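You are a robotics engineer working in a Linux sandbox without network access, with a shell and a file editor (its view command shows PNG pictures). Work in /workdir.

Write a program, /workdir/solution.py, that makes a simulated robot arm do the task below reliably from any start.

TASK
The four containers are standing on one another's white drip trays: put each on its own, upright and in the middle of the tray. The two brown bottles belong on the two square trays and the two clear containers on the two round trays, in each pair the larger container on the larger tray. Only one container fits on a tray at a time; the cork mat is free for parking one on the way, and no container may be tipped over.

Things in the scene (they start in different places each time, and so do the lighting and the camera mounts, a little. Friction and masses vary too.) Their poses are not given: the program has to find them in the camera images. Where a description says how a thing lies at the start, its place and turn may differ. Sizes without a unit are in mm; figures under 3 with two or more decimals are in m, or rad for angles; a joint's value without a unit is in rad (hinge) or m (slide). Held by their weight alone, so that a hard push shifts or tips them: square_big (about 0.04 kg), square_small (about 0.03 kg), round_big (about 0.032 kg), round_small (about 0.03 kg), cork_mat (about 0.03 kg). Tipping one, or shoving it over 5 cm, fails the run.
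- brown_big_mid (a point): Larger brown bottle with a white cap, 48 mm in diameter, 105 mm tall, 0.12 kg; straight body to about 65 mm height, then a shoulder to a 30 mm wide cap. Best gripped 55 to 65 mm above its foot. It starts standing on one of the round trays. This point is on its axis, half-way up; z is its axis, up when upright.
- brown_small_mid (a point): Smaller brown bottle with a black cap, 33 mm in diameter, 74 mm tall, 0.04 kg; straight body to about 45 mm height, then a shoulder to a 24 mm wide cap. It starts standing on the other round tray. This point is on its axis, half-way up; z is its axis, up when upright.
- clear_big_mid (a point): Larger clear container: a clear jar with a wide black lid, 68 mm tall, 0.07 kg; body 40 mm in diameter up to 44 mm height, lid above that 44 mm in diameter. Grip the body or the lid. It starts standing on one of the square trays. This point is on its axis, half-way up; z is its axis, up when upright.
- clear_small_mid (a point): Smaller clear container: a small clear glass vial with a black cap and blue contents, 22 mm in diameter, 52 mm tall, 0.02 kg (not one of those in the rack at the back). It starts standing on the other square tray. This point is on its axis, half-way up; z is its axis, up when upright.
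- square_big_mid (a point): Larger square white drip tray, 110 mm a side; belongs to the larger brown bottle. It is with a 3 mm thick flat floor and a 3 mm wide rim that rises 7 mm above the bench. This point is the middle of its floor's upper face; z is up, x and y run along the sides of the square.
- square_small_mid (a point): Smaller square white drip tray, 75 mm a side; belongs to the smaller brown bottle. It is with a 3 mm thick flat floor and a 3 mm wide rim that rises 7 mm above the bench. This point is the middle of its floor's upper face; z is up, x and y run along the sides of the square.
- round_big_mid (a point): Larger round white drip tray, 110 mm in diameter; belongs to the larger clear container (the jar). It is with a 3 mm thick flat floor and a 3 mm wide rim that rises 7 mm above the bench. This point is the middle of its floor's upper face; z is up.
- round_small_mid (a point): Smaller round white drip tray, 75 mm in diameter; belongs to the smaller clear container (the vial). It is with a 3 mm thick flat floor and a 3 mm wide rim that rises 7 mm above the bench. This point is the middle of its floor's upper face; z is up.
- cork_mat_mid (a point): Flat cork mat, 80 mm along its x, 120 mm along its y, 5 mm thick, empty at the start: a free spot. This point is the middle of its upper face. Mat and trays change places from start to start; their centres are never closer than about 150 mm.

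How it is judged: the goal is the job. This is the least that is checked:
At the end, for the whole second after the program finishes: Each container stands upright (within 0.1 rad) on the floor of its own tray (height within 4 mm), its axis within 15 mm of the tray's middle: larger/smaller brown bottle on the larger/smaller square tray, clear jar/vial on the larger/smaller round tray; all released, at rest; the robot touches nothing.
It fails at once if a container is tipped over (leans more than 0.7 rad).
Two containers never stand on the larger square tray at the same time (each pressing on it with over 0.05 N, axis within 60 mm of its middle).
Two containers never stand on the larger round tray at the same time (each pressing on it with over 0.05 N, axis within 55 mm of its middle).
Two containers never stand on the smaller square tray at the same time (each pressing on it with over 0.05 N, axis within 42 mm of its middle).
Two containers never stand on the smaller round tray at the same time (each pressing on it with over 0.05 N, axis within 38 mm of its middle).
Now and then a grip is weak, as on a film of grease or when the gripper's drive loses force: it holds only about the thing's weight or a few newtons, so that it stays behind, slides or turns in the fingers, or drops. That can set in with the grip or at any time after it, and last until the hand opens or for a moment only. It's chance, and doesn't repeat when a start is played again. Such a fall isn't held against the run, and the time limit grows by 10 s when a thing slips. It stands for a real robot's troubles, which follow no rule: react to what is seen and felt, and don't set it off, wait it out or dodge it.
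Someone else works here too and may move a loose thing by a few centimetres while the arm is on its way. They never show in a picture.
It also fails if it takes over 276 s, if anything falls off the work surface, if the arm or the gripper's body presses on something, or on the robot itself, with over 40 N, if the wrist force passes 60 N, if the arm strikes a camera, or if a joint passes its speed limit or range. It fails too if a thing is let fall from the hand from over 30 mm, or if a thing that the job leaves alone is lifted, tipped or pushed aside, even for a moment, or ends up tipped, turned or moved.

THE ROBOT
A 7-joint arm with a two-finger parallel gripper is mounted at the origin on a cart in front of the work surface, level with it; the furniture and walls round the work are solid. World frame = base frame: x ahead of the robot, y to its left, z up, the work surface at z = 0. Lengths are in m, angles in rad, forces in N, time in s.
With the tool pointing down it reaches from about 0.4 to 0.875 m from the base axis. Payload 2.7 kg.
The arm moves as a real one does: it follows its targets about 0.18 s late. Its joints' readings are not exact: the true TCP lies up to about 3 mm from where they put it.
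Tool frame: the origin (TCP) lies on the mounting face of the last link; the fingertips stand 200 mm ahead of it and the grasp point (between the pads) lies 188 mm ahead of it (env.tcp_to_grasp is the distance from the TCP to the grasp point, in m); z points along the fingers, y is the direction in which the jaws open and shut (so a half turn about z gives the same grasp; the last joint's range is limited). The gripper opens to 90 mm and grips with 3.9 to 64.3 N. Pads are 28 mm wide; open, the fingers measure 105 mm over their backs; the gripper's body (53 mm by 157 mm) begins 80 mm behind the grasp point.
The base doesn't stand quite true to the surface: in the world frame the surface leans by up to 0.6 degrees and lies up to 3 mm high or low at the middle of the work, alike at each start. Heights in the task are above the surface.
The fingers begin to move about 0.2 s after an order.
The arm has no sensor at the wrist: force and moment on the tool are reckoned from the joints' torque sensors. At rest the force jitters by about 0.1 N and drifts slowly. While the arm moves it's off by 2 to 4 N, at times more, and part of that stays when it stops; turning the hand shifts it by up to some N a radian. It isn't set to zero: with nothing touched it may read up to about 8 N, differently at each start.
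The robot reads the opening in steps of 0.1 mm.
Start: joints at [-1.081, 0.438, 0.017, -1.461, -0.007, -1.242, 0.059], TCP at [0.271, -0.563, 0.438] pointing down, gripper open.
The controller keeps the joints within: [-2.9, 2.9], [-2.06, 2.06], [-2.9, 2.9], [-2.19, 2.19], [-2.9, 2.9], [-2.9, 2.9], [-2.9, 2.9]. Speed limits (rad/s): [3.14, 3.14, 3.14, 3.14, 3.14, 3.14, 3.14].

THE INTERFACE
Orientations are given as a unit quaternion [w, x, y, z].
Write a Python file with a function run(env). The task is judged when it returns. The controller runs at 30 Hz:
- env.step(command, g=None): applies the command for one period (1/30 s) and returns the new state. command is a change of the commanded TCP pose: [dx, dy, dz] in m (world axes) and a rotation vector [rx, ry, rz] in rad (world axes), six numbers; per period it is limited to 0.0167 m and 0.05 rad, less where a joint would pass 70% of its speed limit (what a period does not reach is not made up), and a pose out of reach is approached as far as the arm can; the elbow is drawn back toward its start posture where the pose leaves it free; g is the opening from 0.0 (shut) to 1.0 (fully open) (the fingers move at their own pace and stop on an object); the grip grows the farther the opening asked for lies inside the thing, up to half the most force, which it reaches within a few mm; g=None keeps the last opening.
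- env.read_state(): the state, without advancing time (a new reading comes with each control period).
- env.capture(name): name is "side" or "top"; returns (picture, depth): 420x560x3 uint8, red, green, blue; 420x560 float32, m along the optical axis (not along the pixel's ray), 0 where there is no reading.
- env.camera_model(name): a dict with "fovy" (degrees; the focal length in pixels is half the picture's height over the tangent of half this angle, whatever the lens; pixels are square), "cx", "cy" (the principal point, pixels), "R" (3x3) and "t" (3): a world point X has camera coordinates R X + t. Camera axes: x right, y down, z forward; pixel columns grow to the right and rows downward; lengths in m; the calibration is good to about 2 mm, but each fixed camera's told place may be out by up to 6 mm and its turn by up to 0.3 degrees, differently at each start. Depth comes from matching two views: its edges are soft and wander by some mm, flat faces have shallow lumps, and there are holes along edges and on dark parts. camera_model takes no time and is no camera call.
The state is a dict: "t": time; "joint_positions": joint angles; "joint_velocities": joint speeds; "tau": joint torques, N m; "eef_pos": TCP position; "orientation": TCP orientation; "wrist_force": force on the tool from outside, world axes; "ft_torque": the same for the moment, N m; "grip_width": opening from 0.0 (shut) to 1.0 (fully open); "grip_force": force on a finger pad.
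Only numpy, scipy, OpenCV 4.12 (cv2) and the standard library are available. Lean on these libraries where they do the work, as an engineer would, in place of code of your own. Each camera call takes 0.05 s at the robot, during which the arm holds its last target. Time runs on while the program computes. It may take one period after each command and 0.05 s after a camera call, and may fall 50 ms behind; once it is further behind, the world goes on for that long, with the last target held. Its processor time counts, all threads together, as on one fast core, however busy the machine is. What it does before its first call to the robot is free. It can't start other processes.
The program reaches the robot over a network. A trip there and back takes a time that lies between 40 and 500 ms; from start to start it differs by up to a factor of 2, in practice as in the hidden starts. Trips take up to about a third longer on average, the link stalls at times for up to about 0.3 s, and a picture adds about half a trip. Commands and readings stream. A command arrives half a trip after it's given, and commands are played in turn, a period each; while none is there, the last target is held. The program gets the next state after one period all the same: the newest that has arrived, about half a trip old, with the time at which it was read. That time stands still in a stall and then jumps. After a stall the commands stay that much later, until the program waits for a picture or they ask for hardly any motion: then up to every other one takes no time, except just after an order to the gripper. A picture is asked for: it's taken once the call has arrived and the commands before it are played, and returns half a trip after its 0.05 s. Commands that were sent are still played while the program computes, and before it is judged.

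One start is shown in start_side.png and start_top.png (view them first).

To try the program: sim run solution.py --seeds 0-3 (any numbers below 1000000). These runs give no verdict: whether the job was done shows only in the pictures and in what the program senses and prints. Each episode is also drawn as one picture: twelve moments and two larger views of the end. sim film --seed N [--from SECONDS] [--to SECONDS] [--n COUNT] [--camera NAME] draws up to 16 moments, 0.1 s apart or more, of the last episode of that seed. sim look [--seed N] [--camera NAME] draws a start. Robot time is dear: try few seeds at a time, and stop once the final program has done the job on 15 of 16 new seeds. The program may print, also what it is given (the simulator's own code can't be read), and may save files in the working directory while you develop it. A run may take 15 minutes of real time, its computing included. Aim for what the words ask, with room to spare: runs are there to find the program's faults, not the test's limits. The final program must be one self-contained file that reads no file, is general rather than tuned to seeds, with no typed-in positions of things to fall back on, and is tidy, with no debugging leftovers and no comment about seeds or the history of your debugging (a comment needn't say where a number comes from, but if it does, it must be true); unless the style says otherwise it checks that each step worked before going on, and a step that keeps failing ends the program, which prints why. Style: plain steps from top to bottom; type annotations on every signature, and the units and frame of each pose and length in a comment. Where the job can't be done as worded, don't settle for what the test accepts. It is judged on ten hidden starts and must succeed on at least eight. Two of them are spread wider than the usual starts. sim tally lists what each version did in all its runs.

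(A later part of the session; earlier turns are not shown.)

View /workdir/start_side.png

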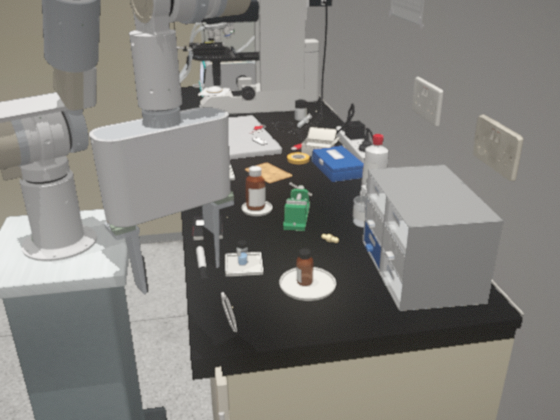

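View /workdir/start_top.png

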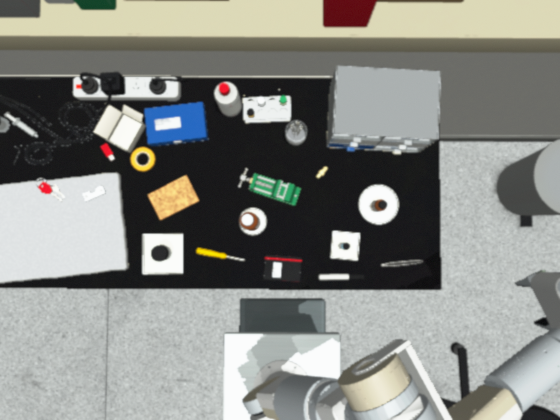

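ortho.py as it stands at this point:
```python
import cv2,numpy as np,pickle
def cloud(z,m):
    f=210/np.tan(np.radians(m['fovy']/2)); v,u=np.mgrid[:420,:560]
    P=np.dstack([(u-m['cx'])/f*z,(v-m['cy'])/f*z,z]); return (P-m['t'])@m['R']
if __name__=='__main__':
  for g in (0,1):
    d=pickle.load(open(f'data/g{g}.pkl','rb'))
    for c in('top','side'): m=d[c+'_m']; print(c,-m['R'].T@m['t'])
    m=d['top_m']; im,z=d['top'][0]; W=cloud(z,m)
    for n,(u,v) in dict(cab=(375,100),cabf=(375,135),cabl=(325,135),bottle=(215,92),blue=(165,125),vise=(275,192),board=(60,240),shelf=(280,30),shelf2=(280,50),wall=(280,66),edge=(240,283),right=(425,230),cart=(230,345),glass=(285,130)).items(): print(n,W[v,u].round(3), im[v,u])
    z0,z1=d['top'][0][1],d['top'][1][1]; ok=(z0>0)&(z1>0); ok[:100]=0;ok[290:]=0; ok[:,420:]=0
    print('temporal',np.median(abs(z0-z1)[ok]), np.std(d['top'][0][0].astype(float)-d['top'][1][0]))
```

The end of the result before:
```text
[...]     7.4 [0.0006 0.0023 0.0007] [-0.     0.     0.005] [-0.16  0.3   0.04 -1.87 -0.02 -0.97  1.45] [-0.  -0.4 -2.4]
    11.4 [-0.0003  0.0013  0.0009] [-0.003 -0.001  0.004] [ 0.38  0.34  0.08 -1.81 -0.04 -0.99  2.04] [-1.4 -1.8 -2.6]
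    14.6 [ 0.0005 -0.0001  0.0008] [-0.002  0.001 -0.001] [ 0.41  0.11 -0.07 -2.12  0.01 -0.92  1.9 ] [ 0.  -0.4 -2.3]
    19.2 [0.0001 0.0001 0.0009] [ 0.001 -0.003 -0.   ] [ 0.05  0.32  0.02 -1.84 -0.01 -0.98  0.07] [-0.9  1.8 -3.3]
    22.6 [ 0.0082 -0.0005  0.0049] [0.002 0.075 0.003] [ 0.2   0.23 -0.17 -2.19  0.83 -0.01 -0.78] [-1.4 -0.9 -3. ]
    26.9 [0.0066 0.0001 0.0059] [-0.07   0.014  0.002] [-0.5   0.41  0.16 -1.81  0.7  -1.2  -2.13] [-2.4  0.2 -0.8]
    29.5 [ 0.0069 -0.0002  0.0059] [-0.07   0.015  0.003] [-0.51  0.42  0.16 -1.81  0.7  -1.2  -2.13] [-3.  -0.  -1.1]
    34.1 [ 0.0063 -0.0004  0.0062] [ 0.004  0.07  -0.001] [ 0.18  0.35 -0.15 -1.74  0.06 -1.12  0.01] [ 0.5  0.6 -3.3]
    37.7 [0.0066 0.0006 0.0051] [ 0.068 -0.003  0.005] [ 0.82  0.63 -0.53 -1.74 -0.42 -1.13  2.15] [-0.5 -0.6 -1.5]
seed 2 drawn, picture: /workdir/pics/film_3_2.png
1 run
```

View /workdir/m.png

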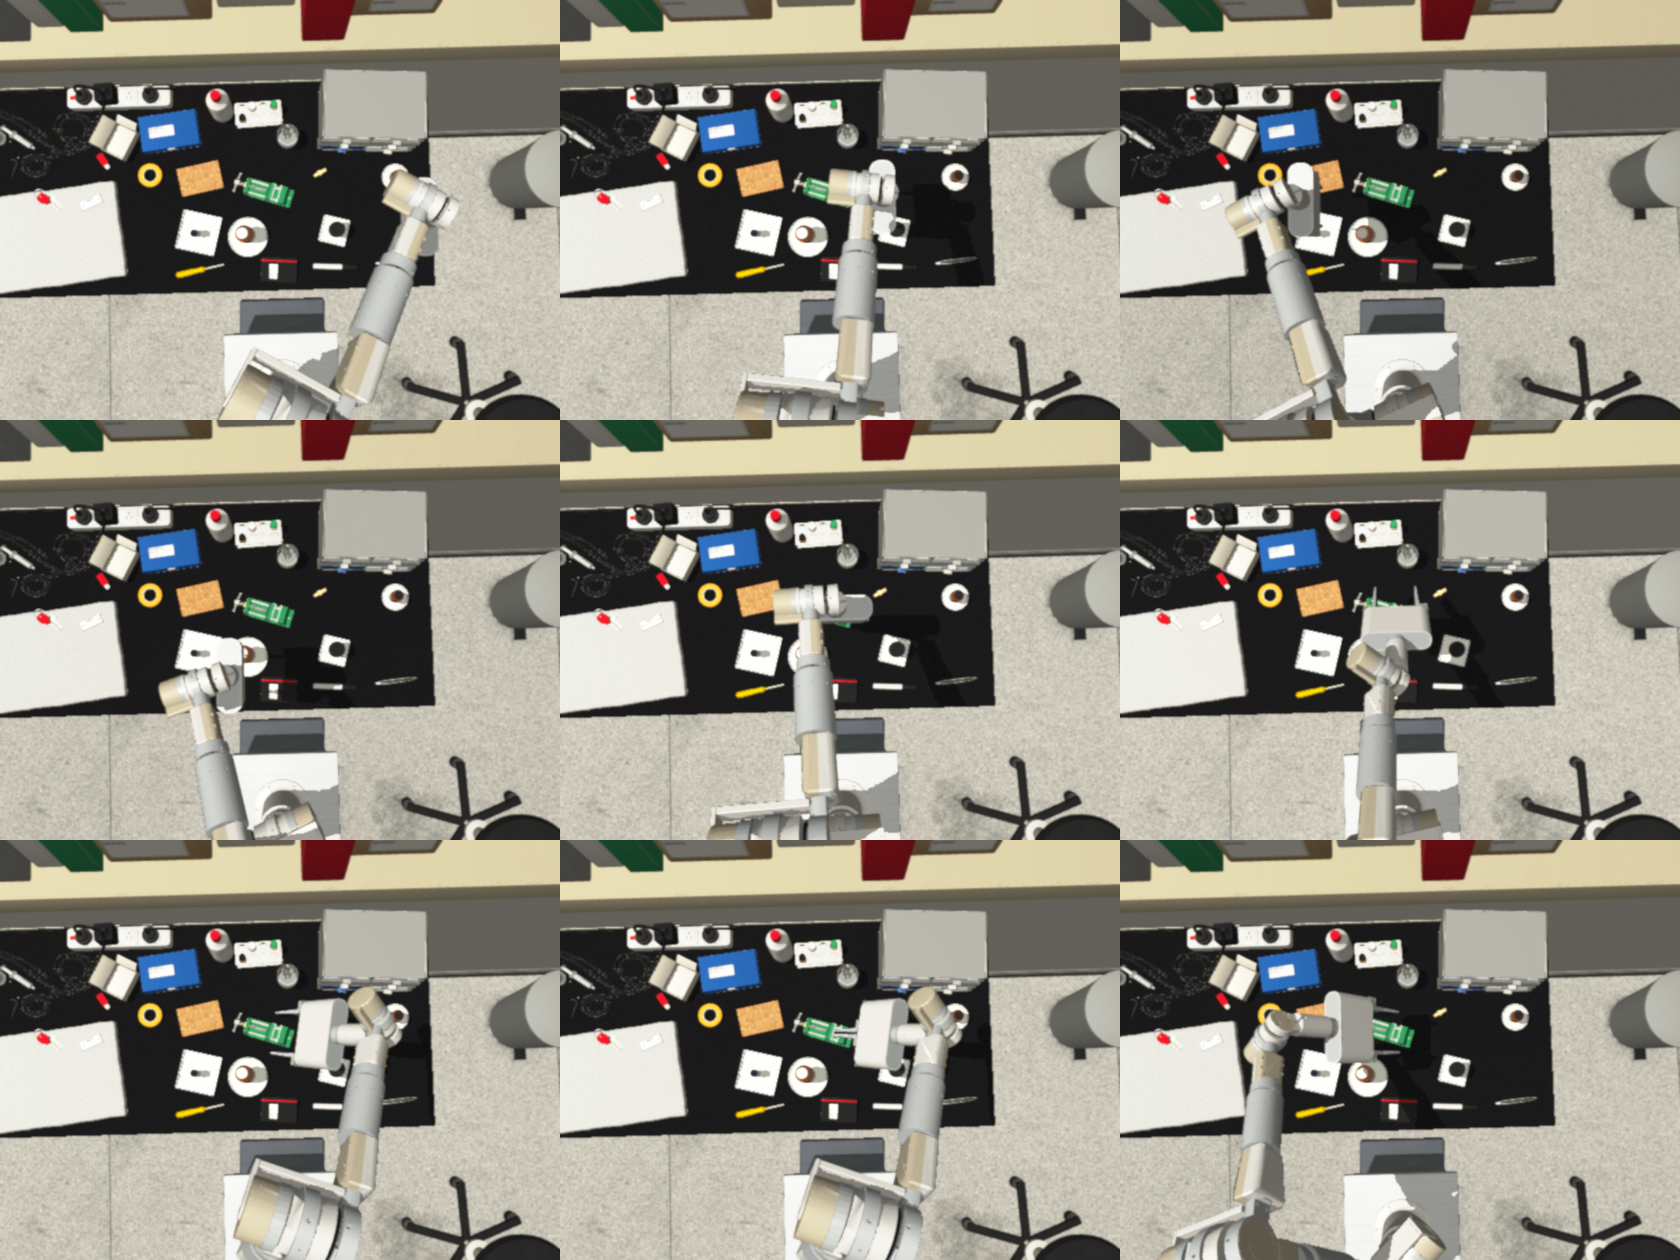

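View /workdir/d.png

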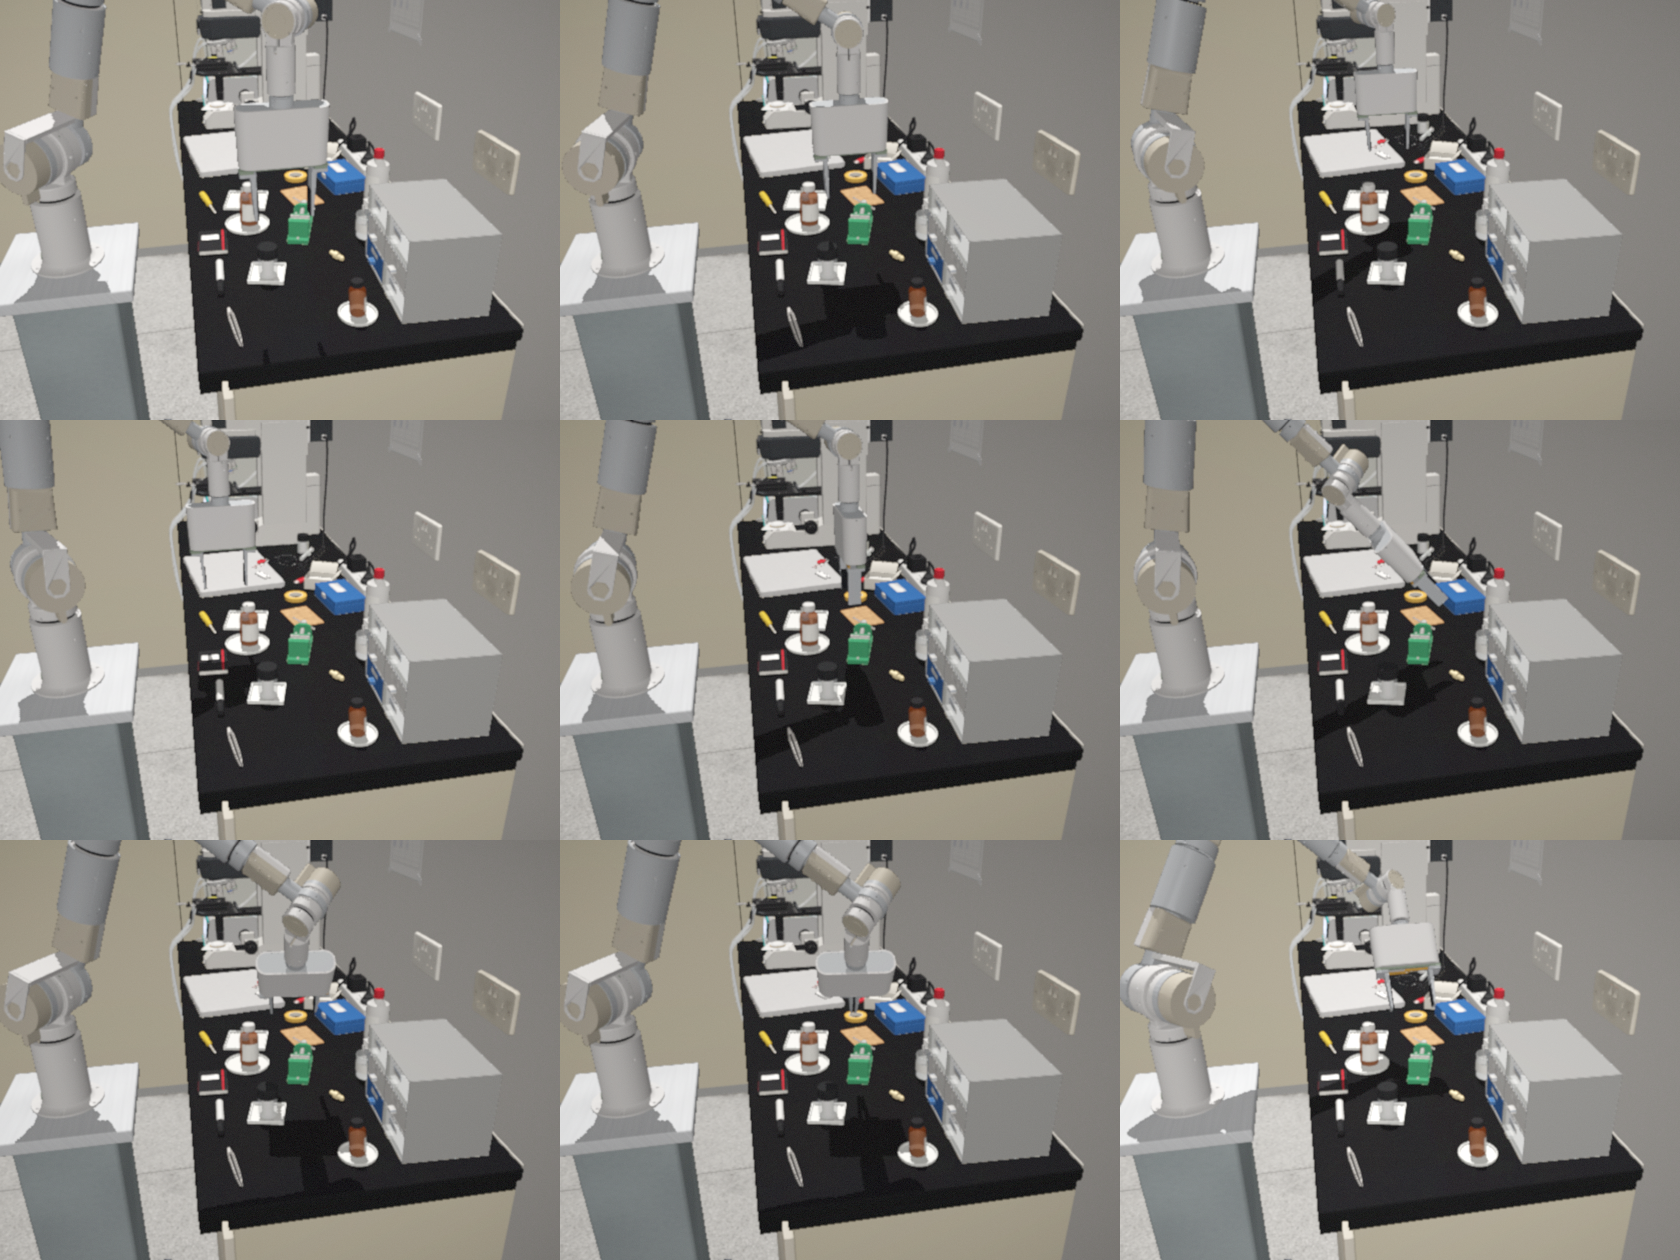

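```bash
cd /workdir; cat > z.py <<'E'
import cv2,numpy as np,pickle
from ortho import cloud
S=[]
for g in (0,1):
    d=pickle.load(open(f'data/g{g}.pkl','rb')); S.append((d['top'][0],d['top_m']))
d=pickle.load(open('data/ex.pkl','rb')); S.append((d['shots'][0][0],d['top']))
P=[[(207,160),(383,194),(261,227),(186,248)],[(378,204),(252,221),(162,253),(345,245)],[(198,232),(247,236),(334,230),(395,177)]]
rows=[]
for ((im,z),m),pp in zip(S,P):
    W=cloud(z,m);h=cv2.applyColorMap(np.clip((W[...,2]+.02)/.14*255,0,255).astype('uint8'),cv2.COLORMAP_TURBO); h[z==0]=0
    r=[]
    for u,v in pp:
        for a in (im[...,::-1],h): r.append(cv2.resize(a[v-27:v+27,u-27:u+27],None,fx=8,fy=8,interpolation=cv2.INTER_NEAREST))
        print(np.sort(W[v-27:v+27,u-27:u+27,2][z[v-27:v+27,u-27:u+27]>0])[[-1,-10,-30]].round(3))
    rows+= [np.hstack(r[:4]),np.hstack(r[4:])]
cv2.imwrite('m.png',np.vstack(rows[:3]));cv2.imwrite('m2.png',np.vstack(rows[3:]))
def proj(m,X):
    c=m['R']@X+m['t'];f=210/np.tan(np.radians(m['fovy']/2));return c[:2]/c[2]*f+[m['cx'],m['cy']]
from scipy.spatial.transform import Rotation as Ro
r=[]
for k,i in [(0,2),(0,3),(0,5),(0,6),(0,7),(0,8),(0,9),(1,1),(1,2),(1,5),(1,6),(1,9)]:
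    s=d['shots'][i][2];m=d[('top','side')[k]];R=Ro.from_quat(s['orientation'],scalar_first=True)
    u,v=proj(m,s['eef_pos']+R.apply([0,0,.13])).astype(int)
    a=cv2.resize(d['shots'][i][k][0][v-55:v+55,u-55:u+55,::-1],None,fx=4,fy=4,interpolation=cv2.INTER_CUBIC)
    for p in [(0,.045,.2),(0,-.045,.2),(0,0,.188)]+[(x,y,z) for x in(-.0265,.0265) for y in (-.0785,.0785) for z in(.108,)]:
        q=(proj(m,s['eef_pos']+R.apply(p))-[u-55,v-55]+.5)*4-.5; cv2.circle(a,tuple(q.round().astype(int)),2,(0,0,255),-1)
    r.append(a)
cv2.imwrite('d.png',np.vstack([np.hstack(r[i:i+4]) for i in (0,4,8)]))
E
python3 z.py
```

View /workdir/m.png

View /workdir/m2.png

View /workdir/d.png

```text
[0.054 0.051 0.045]
[0.115 0.11  0.106]
[0.081 0.076 0.073]
[0.083 0.078 0.071]
[0.019 0.017 0.016]
[0.083 0.079 0.076]
[0.12  0.116 0.109]
[0.06  0.053 0.04 ]
[0.057 0.051 0.039]
[0.12  0.116 0.113]
[0.077 0.074 0.072]
[0.081 0.074 0.067]
```

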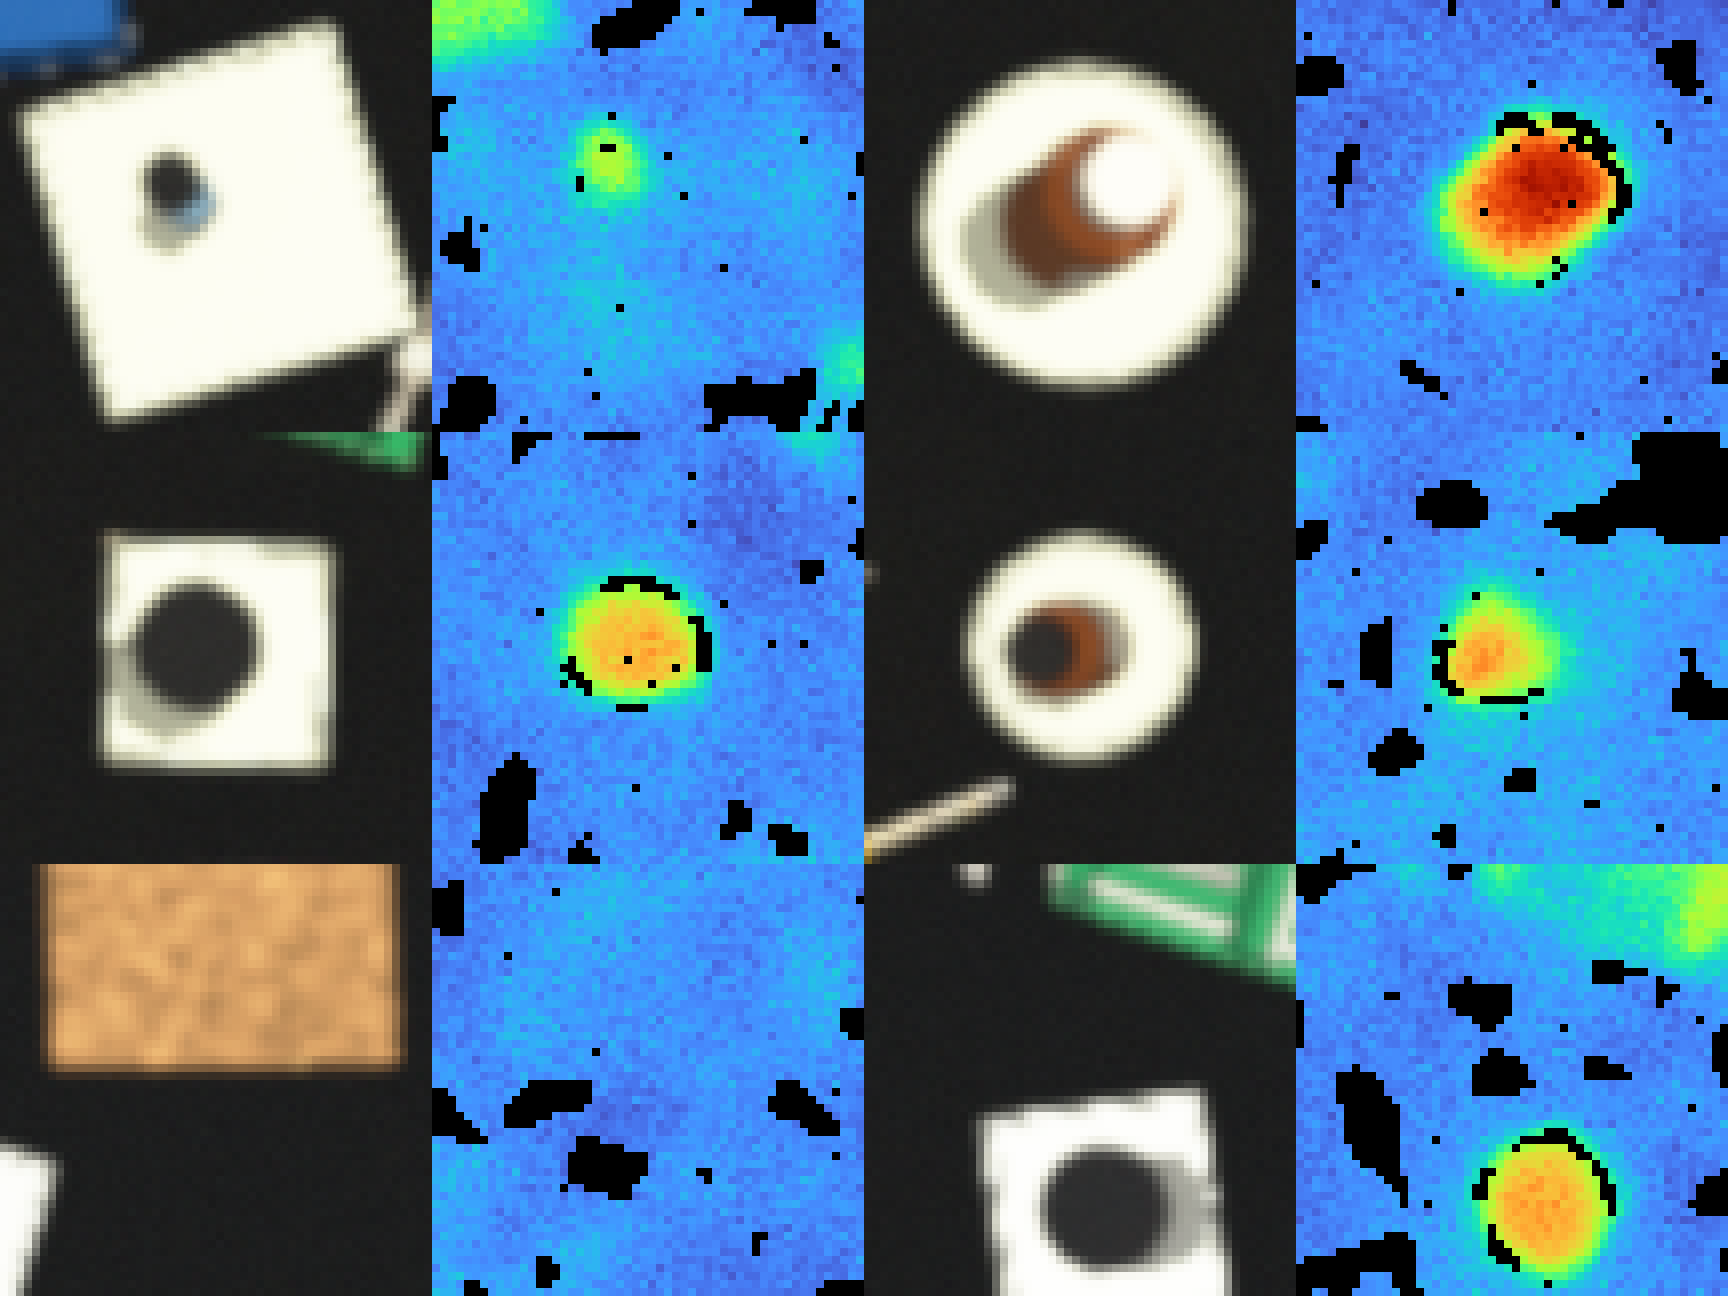

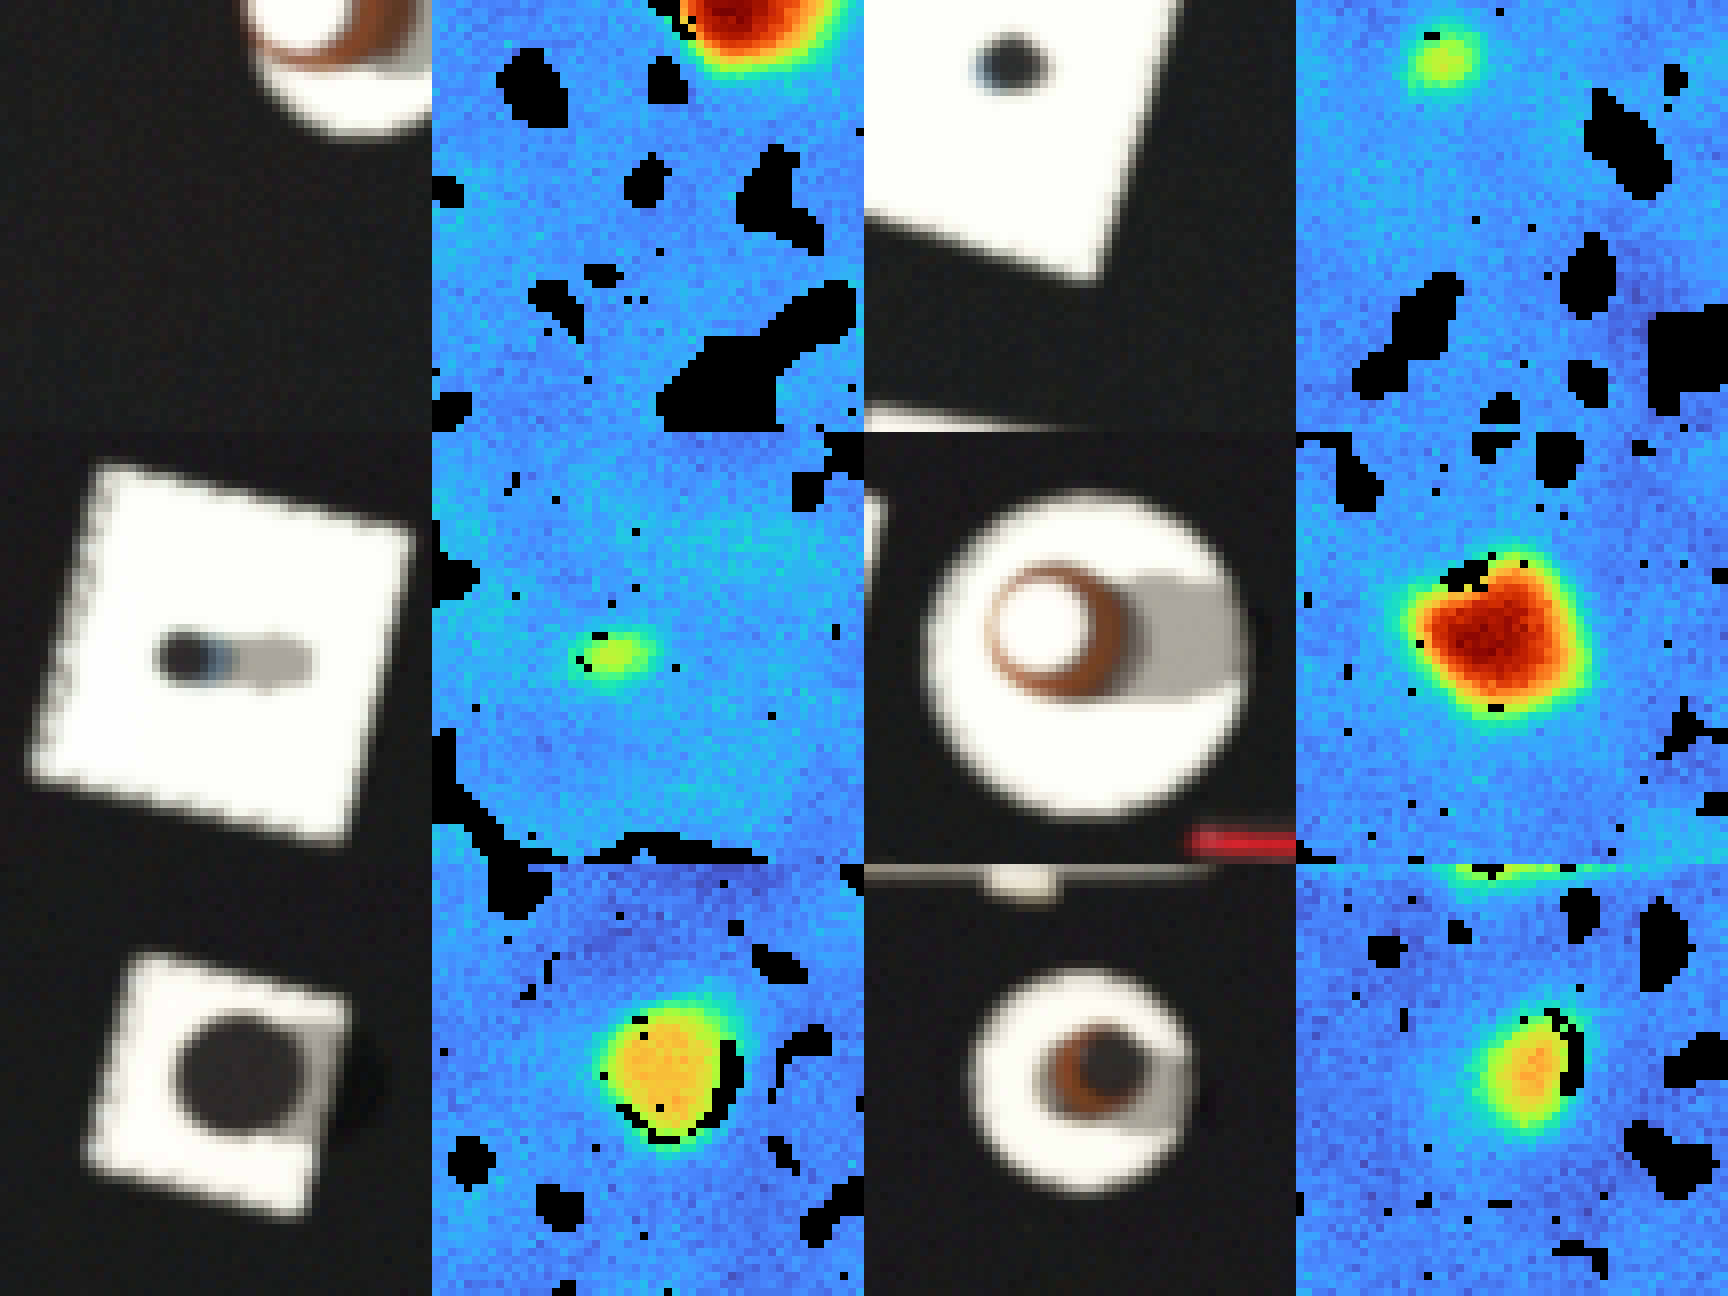

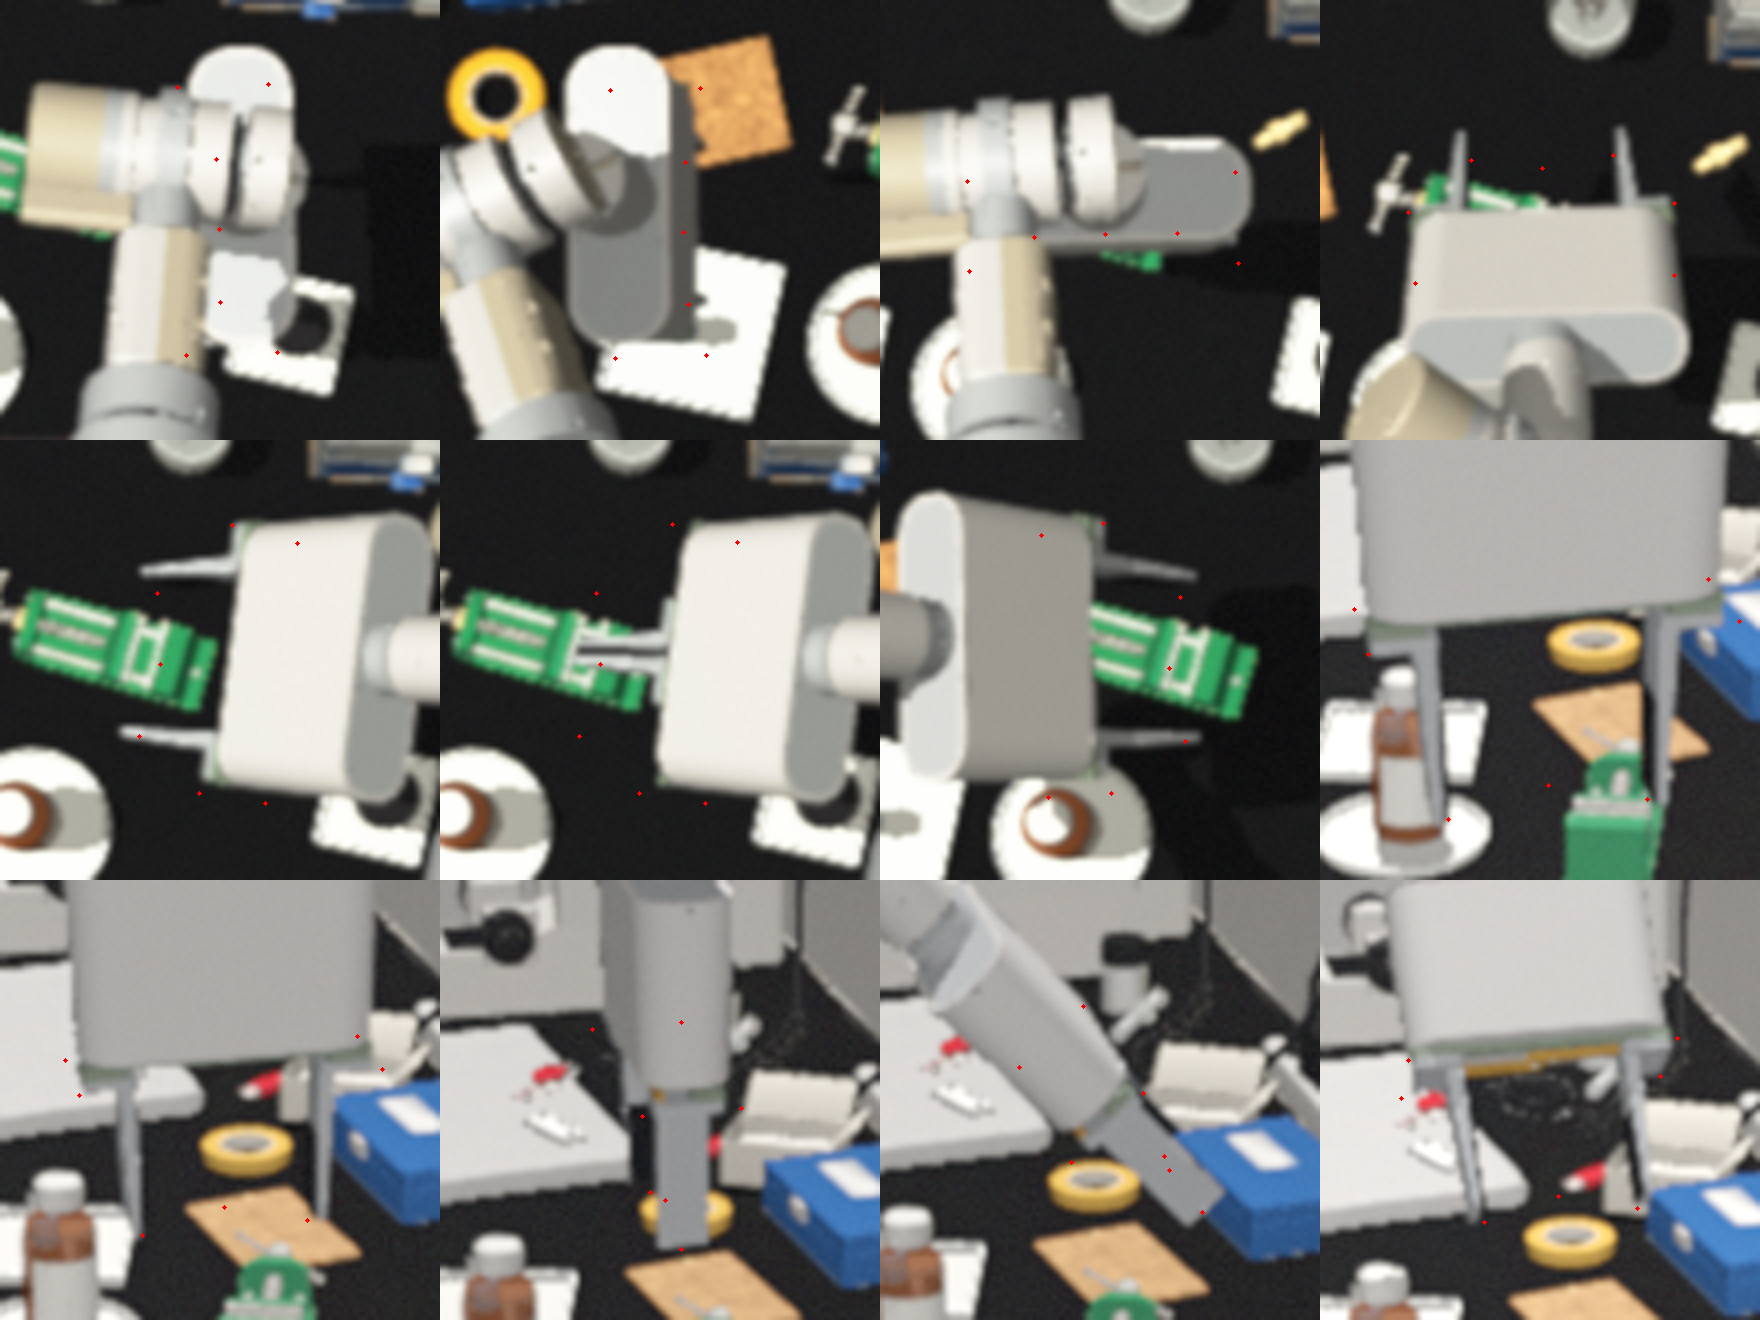

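```bash
cd /workdir; cat > c.py <<'E'
import cv2,numpy as np,pickle
from scipy.spatial.transform import Rotation as Ro
d=pickle.load(open('data/ex.pkl','rb'))
for p,s in d['log'][40:200:4]: print(round(s['t'],2),(1000*(s['eef_pos']-p)).round(1),s['wrist_force'].round(1),np.abs(s['joint_velocities']).max().round(3))
for sh in d['shots']: print(sh[2]['eef_pos'].round(4))
g=[(round(s['t'],2),round(s['grip_width']*90,1),round(s['grip_force'],1)) for p,s in d['log'] if 28<s['t']<33]; print(g[::3])
def proj(m,X):
    c=X@m['R'].T+m['t'];f=210/np.tan(np.radians(m['fovy']/2));return c[:,:2]/c[:,2:]*f+[m['cx'],m['cy']]
r=[]
for k,i in [(0,1),(0,2),(0,3),(0,4),(0,5),(0,6),(0,7),(0,9),(1,1),(1,2),(1,5),(1,6)]:
    s=d['shots'][i][2];m=dict(d[('top','side')[k]]);R=Ro.from_quat(s['orientation'],scalar_first=True)
    if k==0: m['t']=m['t']+m['R']@[.007,0,0]
    u,v=proj(m,s['eef_pos']+R.apply([[0,0,.08]]))[0].astype(int)
    a=cv2.resize(d['shots'][i][k][0][v-55:v+55,u-55:u+55,::-1],None,fx=4,fy=4,interpolation=cv2.INTER_CUBIC)
    an=np.linspace(0,2*np.pi,40)+.01
    for z in(.108,.022):
      for q in proj(m,s['eef_pos']+R.apply(np.c_[.0265*np.cos(an),.0265*np.sin(an)+.052*np.sign(np.sin(an)),0*an+z])):
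        q=(q-[u-55,v-55]+.5)*4-.5; cv2.circle(a,tuple(q.round().astype(int)),1,(0,0,255),-1)
    r.append(a)
cv2.imwrite('d.png',np.vstack([np.hstack(r[i:i+4]) for i in (0,4,8)]))
E
python3 c.py
```

View /workdir/d.png

```text
2.48 [ -77.1 -115.2   14.4] [ 0.1 -0.9 -3. ] 0.675
2.62 [ -74.3 -111.    14. ] [-0.2 -1.7 -2.2] 0.751
2.74 [ -69.  -102.9   13.2] [-0.3 -0.9 -2.9] 0.779
2.88 [-58.7 -87.2  11.4] [-0.6 -0.8 -3.1] 0.765
3.02 [-47.4 -69.7   9.4] [-0.1 -1.7 -1.7] 0.712
3.15 [-34.1 -49.4   7.1] [ 0.2 -1.6 -1.8] 0.622
3.28 [-22.  -31.1   5. ] [ 0.  -1.1 -2.9] 0.499
3.42 [-12.4 -16.8   3.4] [ 0.1 -1.7 -3.2] 0.356
3.55 [-5.5 -6.8  2.6] [-0.5 -0.9 -2.3] 0.193
3.67 [-2.1 -2.   2.4] [-0.4 -1.6 -3.1] 0.061
3.82 [-0.9 -0.4  2.4] [-1.4 -1.  -1.7] 0.018
3.94 [-0.3  0.5  2.4] [-0.7 -1.1 -1.9] 0.015
5.41 [-1.3 -5.2  2.1] [-0.5 -1.3 -1.5] 0.002
5.54 [ -5.  -20.1   5.9] [-0.7 -1.3 -1.7] 0.002
5.67 [-10.8 -43.3  11.7] [-0.7 -1.3 -1.6] 0.001
5.81 [-18.1 -72.3  18.9] [-0.9 -1.7 -1.4] 0.008
5.95 [ -23.6 -101.2   26.9] [-0.3 -1.3 -3. ] 0.117
6.08 [ -27.9 -122.1   30.1] [ 0.2 -0.8 -2.9] 0.242
6.22 [ -32.  -130.6   30.5] [ 0.3 -1.9 -2. ] 0.353
6.35 [ -31.2 -125.9   29.6] [-1.1 -2.8 -2.5] 0.445
6.48 [ -26.3 -107.5   25.1] [-0.8 -1.6 -2.4] 0.491
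6.62 [-19.1 -79.   18.1] [-0.6 -1.7 -3.3] 0.483
6.75 [-12.1 -49.9  12. ] [-0.1 -1.3 -2.4] 0.419
6.88 [ -6.7 -26.2   8.4] [ 0.6 -0.8 -2.8] 0.309
7.02 [ -2.8 -10.    5.3] [-0.6 -1.8 -2.6] 0.167
7.15 [-0.8 -2.4  2.6] [-0.1 -0.7 -2.1] 0.063
7.28 [0.1 0.4 1.4] [-1.3 -1.7 -2. ] 0.034
7.42 [0.6 2.3 0.7] [-0.  -0.4 -2.4] 0.032
8.88 [ 0.  -3.9  0.9] [-0.3 -1.6 -2.8] 0.001
9.02 [  0.  -15.    0.9] [-0.3 -1.6 -2.8] 0.001
9.15 [  0.  -32.8   0.9] [-0.3 -1.6 -2.9] 0.002
9.28 [  0.  -56.5   0.9] [-0.2 -2.2 -2.9] 0.016
9.42 [  0.4 -82.5   1. ] [-0.9 -2.3 -2.5] 0.087
9.55 [   1.9 -105.9    1. ] [-0.9 -1.5 -2.1] 0.189
9.68 [   2.2 -124.7   -0.4] [ 0.2 -1.8 -3.3] 0.29
9.82 [   0.8 -138.3   -0.6] [-0.6 -2.3 -2.8] 0.378
9.95 [   0.9 -143.3   -0.4] [-0.1 -1.3 -2.1] 0.451
10.08 [   1.  -140.9   -0.5] [-0.6 -1.7 -3.1] 0.5
10.21 [   0.8 -134.1   -0.6] [-0.3 -1.6 -2.4] 0.52
10.35 [  -1.5 -117.    -0.6] [-0.8 -1.9 -3.5] 0.508
[ 0.2712 -0.563   0.4373]
[ 0.4499 -0.3001  0.4088]
[ 0.5    -0.1001  0.3589]
[0.5    0.1999 0.3589]
[0.3796 0.0998 0.3588]
[ 0.52   -0.      0.3589]
[ 4.519e-01 -3.000e-04  3.069e-01]
[ 0.5057 -0.1334  0.3268]
[ 0.5058 -0.1334  0.3269]
[0.5268 0.1347 0.3268]
[(28.31, 89.9, 0.0), (28.41, 89.9, 0.0), (28.51, 89.9, 0.0), (28.61, 89.9, 0.0), (28.71, 89.9, 0.0), (28.81, 89.9, 0.0), (28.91, 88.6, 0.0), (29.01, 78.8, 0.0), (29.11, 67.0, 0.0), (29.21, 55.0, 0.0), (29.31, 43.0, 0.0), (29.41, 31.0, 0.0), (29.5, 19.9, 0.0), (30.93, 0.5, 0.0), (31.03, 0.5, 0.0), (31.13, 0.5, 0.0), (31.23, 0.5, 0.0), (31.33, 0.5, 0.0), (31.43, 0.5, 0.0), (31.53, 7.0, 0.0), (31.63, 18.4, 0.0), (31.73, 30.4, 0.0), (31.83, 42.4, 0.0), (31.93, 54.5, 0.0), (32.03, 66.5, 0.0), (32.13, 78.6, 0.0), (32.23, 88.1, 0.0), (32.33, 89.8, 0.0), (32.43, 89.9, 0.0), (32.53, 89.9, 0.0), (32.63, 89.9, 0.0), (32.73, 89.9, 0.0), (32.83, 89.9, 0.0), (32.93, 89.9, 0.0)]
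```

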